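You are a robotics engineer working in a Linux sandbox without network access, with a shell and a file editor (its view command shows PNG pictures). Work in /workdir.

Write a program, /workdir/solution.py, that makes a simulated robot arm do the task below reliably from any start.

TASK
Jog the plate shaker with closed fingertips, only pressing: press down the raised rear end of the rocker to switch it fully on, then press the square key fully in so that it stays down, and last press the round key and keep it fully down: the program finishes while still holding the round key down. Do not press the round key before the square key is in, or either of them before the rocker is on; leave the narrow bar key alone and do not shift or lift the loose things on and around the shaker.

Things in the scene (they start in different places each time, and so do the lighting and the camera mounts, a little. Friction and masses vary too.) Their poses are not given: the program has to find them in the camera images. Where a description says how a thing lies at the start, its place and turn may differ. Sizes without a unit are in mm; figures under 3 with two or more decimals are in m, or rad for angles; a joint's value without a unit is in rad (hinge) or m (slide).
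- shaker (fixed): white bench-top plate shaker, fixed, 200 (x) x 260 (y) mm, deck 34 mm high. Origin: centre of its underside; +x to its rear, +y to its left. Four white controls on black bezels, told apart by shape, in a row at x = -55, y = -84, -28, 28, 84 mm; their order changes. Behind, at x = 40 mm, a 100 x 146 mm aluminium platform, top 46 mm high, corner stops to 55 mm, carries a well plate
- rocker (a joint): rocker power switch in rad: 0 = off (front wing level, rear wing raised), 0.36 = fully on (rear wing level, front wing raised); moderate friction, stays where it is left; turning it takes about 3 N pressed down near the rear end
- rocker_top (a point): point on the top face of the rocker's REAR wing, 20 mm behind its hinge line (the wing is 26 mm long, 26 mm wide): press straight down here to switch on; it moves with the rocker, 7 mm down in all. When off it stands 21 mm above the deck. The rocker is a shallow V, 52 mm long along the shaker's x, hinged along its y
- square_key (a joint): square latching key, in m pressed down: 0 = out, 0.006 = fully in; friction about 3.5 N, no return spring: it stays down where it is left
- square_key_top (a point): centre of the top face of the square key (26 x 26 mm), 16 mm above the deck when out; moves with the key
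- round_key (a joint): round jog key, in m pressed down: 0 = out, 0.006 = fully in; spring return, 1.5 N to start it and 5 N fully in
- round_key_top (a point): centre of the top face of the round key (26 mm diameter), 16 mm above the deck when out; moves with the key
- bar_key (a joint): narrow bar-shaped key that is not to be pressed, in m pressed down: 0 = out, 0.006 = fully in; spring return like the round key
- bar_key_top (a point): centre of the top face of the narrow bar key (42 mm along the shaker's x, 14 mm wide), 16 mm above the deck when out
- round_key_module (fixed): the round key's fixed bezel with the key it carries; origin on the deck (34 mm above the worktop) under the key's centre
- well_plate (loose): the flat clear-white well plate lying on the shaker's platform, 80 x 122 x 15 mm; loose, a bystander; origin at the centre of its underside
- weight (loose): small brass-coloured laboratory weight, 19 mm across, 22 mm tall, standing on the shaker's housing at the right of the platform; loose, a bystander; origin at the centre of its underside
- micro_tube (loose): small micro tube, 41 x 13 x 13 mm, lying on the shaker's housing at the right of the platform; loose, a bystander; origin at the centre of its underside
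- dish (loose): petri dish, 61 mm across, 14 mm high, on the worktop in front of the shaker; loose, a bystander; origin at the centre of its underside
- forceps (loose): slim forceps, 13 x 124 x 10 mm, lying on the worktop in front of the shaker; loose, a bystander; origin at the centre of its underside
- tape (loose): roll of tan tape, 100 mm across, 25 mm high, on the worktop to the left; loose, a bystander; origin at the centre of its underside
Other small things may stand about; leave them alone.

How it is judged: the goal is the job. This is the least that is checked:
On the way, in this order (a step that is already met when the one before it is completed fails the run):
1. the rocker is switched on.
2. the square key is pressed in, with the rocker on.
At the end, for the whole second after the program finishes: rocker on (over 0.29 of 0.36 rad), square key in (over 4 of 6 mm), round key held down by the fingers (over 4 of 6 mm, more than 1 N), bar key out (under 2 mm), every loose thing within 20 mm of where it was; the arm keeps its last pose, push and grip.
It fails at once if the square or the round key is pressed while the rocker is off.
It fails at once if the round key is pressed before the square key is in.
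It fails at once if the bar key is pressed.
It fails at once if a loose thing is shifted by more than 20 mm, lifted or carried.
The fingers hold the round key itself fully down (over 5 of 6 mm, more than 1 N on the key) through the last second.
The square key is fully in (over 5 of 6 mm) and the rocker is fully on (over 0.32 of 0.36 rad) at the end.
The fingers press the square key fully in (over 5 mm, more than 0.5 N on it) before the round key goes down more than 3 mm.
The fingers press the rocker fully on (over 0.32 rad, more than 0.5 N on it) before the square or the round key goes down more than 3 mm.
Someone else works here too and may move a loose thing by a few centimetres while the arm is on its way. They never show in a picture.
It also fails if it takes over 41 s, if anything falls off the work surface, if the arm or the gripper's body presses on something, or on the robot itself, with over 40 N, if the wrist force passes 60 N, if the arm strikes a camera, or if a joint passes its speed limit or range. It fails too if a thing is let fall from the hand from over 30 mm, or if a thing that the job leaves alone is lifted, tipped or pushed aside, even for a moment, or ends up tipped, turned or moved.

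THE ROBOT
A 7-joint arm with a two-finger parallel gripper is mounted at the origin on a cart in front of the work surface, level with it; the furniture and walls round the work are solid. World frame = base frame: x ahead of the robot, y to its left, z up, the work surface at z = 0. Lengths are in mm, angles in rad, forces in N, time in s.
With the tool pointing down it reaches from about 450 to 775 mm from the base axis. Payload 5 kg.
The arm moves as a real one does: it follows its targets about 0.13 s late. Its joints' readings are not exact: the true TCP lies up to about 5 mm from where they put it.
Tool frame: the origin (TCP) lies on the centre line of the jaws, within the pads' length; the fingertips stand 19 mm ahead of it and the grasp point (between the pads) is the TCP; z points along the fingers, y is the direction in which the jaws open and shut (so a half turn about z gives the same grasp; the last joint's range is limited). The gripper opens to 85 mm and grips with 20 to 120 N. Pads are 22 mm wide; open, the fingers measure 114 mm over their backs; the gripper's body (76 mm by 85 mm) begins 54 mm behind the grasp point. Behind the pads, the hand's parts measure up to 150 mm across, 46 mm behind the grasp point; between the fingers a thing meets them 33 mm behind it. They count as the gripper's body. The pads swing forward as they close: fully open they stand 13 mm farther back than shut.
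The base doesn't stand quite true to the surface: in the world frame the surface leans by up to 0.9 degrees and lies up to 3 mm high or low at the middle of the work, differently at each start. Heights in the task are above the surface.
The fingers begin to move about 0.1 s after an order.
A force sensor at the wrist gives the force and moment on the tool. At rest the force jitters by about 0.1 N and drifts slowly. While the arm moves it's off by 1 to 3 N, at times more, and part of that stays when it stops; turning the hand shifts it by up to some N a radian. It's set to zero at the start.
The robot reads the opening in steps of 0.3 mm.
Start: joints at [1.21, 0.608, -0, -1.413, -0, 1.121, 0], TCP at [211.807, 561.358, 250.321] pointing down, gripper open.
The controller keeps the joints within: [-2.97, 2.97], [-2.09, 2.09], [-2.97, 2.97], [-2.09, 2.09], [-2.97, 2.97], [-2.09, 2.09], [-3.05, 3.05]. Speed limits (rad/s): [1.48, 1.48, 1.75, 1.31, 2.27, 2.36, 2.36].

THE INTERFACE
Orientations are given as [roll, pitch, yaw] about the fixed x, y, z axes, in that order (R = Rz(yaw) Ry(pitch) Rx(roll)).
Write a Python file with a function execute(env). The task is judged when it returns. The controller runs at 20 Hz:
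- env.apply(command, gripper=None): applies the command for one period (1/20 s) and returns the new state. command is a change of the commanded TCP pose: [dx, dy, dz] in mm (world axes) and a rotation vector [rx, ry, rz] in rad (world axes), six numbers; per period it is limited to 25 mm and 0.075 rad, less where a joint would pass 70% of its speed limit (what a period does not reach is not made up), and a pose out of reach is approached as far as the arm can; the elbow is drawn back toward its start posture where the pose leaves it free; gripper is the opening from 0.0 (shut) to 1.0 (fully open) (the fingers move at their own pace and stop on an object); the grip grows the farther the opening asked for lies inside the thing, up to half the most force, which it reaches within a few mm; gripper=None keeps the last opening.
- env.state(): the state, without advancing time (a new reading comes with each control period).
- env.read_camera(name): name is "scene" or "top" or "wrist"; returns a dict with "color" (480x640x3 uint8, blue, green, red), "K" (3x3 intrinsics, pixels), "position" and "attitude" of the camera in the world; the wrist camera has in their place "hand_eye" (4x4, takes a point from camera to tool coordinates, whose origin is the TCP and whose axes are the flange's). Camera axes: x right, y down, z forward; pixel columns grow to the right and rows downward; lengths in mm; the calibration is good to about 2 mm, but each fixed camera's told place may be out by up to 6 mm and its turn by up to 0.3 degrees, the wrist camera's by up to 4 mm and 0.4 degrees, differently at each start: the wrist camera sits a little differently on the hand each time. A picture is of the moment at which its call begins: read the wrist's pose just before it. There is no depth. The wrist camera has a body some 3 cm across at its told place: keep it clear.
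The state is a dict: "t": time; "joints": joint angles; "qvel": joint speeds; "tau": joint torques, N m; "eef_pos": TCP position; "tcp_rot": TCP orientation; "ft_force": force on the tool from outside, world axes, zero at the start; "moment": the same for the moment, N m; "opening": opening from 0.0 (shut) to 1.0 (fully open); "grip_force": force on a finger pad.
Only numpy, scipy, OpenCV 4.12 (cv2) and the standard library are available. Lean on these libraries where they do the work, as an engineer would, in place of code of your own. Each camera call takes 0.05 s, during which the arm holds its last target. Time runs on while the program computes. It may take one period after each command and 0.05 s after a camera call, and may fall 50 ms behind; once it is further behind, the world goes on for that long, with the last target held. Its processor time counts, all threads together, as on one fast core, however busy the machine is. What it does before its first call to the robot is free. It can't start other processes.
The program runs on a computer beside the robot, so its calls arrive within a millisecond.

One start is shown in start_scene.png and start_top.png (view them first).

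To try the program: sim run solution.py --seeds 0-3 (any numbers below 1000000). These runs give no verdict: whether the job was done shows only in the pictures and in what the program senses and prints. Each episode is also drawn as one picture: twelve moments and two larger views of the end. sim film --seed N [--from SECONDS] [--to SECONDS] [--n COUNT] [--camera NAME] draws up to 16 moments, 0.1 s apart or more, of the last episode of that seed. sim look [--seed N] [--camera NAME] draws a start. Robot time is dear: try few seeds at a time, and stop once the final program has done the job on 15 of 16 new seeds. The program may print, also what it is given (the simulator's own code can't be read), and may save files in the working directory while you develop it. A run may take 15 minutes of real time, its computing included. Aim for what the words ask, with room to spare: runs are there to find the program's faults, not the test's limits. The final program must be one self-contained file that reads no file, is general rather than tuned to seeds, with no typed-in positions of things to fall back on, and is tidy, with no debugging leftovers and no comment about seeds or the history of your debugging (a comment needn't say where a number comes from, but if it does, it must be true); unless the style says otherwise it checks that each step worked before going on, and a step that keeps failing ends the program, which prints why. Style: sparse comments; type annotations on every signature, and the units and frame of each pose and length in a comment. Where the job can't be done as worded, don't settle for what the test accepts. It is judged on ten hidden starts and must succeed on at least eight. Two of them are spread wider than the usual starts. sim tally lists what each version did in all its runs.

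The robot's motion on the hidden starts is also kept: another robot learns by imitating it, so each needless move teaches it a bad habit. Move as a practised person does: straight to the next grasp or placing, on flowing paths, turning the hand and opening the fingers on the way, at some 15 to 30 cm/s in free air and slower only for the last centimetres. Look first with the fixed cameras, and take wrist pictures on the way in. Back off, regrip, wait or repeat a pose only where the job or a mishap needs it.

View /workdir/start_scene.png

View /workdir/start_top.png

```bash
cd /workdir; ls -la; sim --help; sim run --help; sim look --help; sim film --help; python3 -c "import cv2,scipy,sys;print(cv2.__version__,scipy.__version__,sys.version)"; nproc
```

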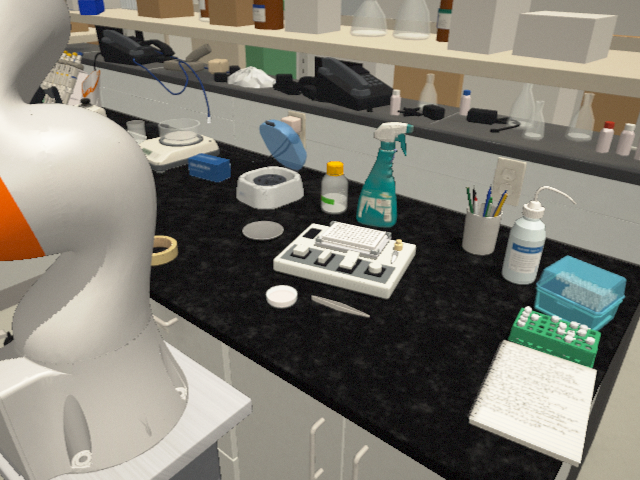

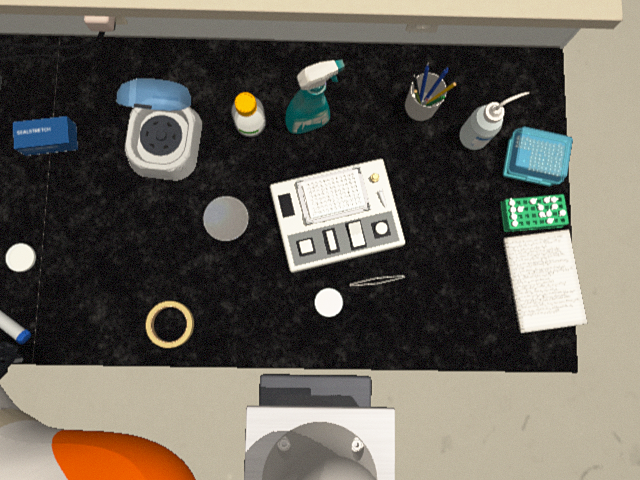

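```text
total 1080
drwxr-xr-x  3 agent agent   4096 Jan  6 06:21 .
drwxr-xr-x 23 root  root    4096 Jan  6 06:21 ..
drwxr-xr-x  2 agent agent   4096 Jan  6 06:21 pics
-rw-r--r--  1 agent agent 516474 Jan  1  1970 start_scene.png
-rw-r--r--  1 agent agent 573076 Jan  1  1970 start_top.png
usage: sim [-h] {run,look,film,tally} ...

positional arguments:
  {run,look,film,tally}

options:
  -h, --help            show this help message and exit
usage: sim run [-h] [--seeds SEEDS] [--film] program

positional arguments:
  program

options:
  -h, --help     show this help message and exit
  --seeds SEEDS
  --film
usage: sim look [-h] [--seed SEED] [--camera CAMERA]

options:
  -h, --help       show this help message and exit
  --seed SEED
  --camera CAMERA
usage: sim film [-h] [--seed SEED] [--from START] [--to STOP] [--n N]
                [--camera CAMERA]

options:
  -h, --help       show this help message and exit
  --seed SEED
  --from START
  --to STOP
  --n N
  --camera CAMERA
4.12.0 1.16.1 3.13.15 (main, Aug  5 2026, 12:25:43) [GCC 15.3.0]
4
```

```bash
cd /workdir; for s in 1 2 3; do sim look --seed $s --camera top; done; sim look --seed 1 --camera wrist; ls pics; sim tally
cat > probe.py <<'E'
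import pickle, time, numpy as np
def execute(env):
    d={n:env.read_camera(n) for n in ("top","scene","wrist")}
    d['state']=env.state()
    for n in ("top","scene","wrist"):
        print(n,{k:v for k,v in d[n].items() if k!='color'})
    print(d['state'])
    pickle.dump(d,open('/workdir/data/p_%d.pkl'%time.time_ns(),'wb'))
E
mkdir -p data; sim run probe.py --seeds 0; ls data pics
```

```text
picture: /workdir/pics/look_1.png
picture: /workdir/pics/look_2.png
picture: /workdir/pics/look_3.png
picture: /workdir/pics/look_4.png
look_1.png
look_2.png
look_3.png
look_4.png
no runs yet
seed 0: ran (1.45 s)
  peaks (forces smoothed over 0.04 s; joint_speed as a share of its limit): {'wrist_N': 0.02, 'joint_speed': 0.0}
  printed:
    top {'K': array([[617.81591162,   0.        , 317.44870497],
           [  0.        , 617.81591162, 236.10278023],
           [  0.        ,   0.        ,   1.        ]]), 'position': array([ 321.61933666,   35.0966666 , 1363.76809851]), 'attitude': array([-2.97755473,  0.00609855, -1.56818718])}
    scene {'K': array([[517.99793226,   0.        , 315.05279297],
           [  0.        , 517.99793226, 245.68236992],
           [  0.        ,   0.        ,   1.        ]]), 'position': array([-226.59586032, -624.62251296,  551.07811549]), 'attitude': array([-2.03335402,  0.03626026, -0.87638955])}
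    wrist {'K': array([[429.0961344 ,   0.        , 309.97315642],
           [  0.        , 429.0961344 , 245.45520546],
           [  0.        ,   0.        ,   1.        ]]), 'hand_eye': array([[ 2.90802661e-04, -9.54362411e-01, -2.98650805e-01,
             7.61198892e+01],
           [ 9.99999818e-01,  4.35397535e-04, -4.17626308e-04,
            -1.66629836e+01],
           [ 5.28598675e-04, -2.98650629e-01,  9.54362364e-01,
            -1.23863104e+02],
           [ 0.00000000e+00,  0.00000000e+00,  0.00000000e+00,
             1.00000000e+00]])}
    {'t': 0.15, 'joints': array([ 1.20999834e+00,  6.07803536e-01, -1.07929759e-06, -1.41320575e+00,
            1.39369146e-06,  1.12060231e+00, -1.61489397e-06]), 'qvel': array([ 0.00116567,  0.00156913, -0.00152471,  0.00076271,  0.00352134,
            0.00014984,  0.00012977]), 'tau': array([-2.04097027e-01, -5.85345850e+01, -6.50168480e-01,  2.37161473e+01,
           -6.53903691e-01,  3.66511801e-02, -7.42332140e-03]), 'eef_pos': array([211.80718585, 561.3542705 , 250.31690141]), 'tcp_rot': array([-3.14159202e+00,  1.89462176e-05,  1.20999846e+00]), 'ft_force': array([-0.02627489,  0.07736938, -0.06787392]), 'moment': array([ 0.00231521, -0.00703212, -0.00216565]), 'grip_force': 0.0, 'opening': 1.001592505854801}
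1 run
data:
p_1799216506464287115.pkl

pics:
look_1.png
look_2.png
look_3.png
look_4.png
```

View /workdir/pics/look_1.png

View /workdir/pics/look_2.png

View /workdir/pics/look_3.png

View /workdir/pics/look_4.png

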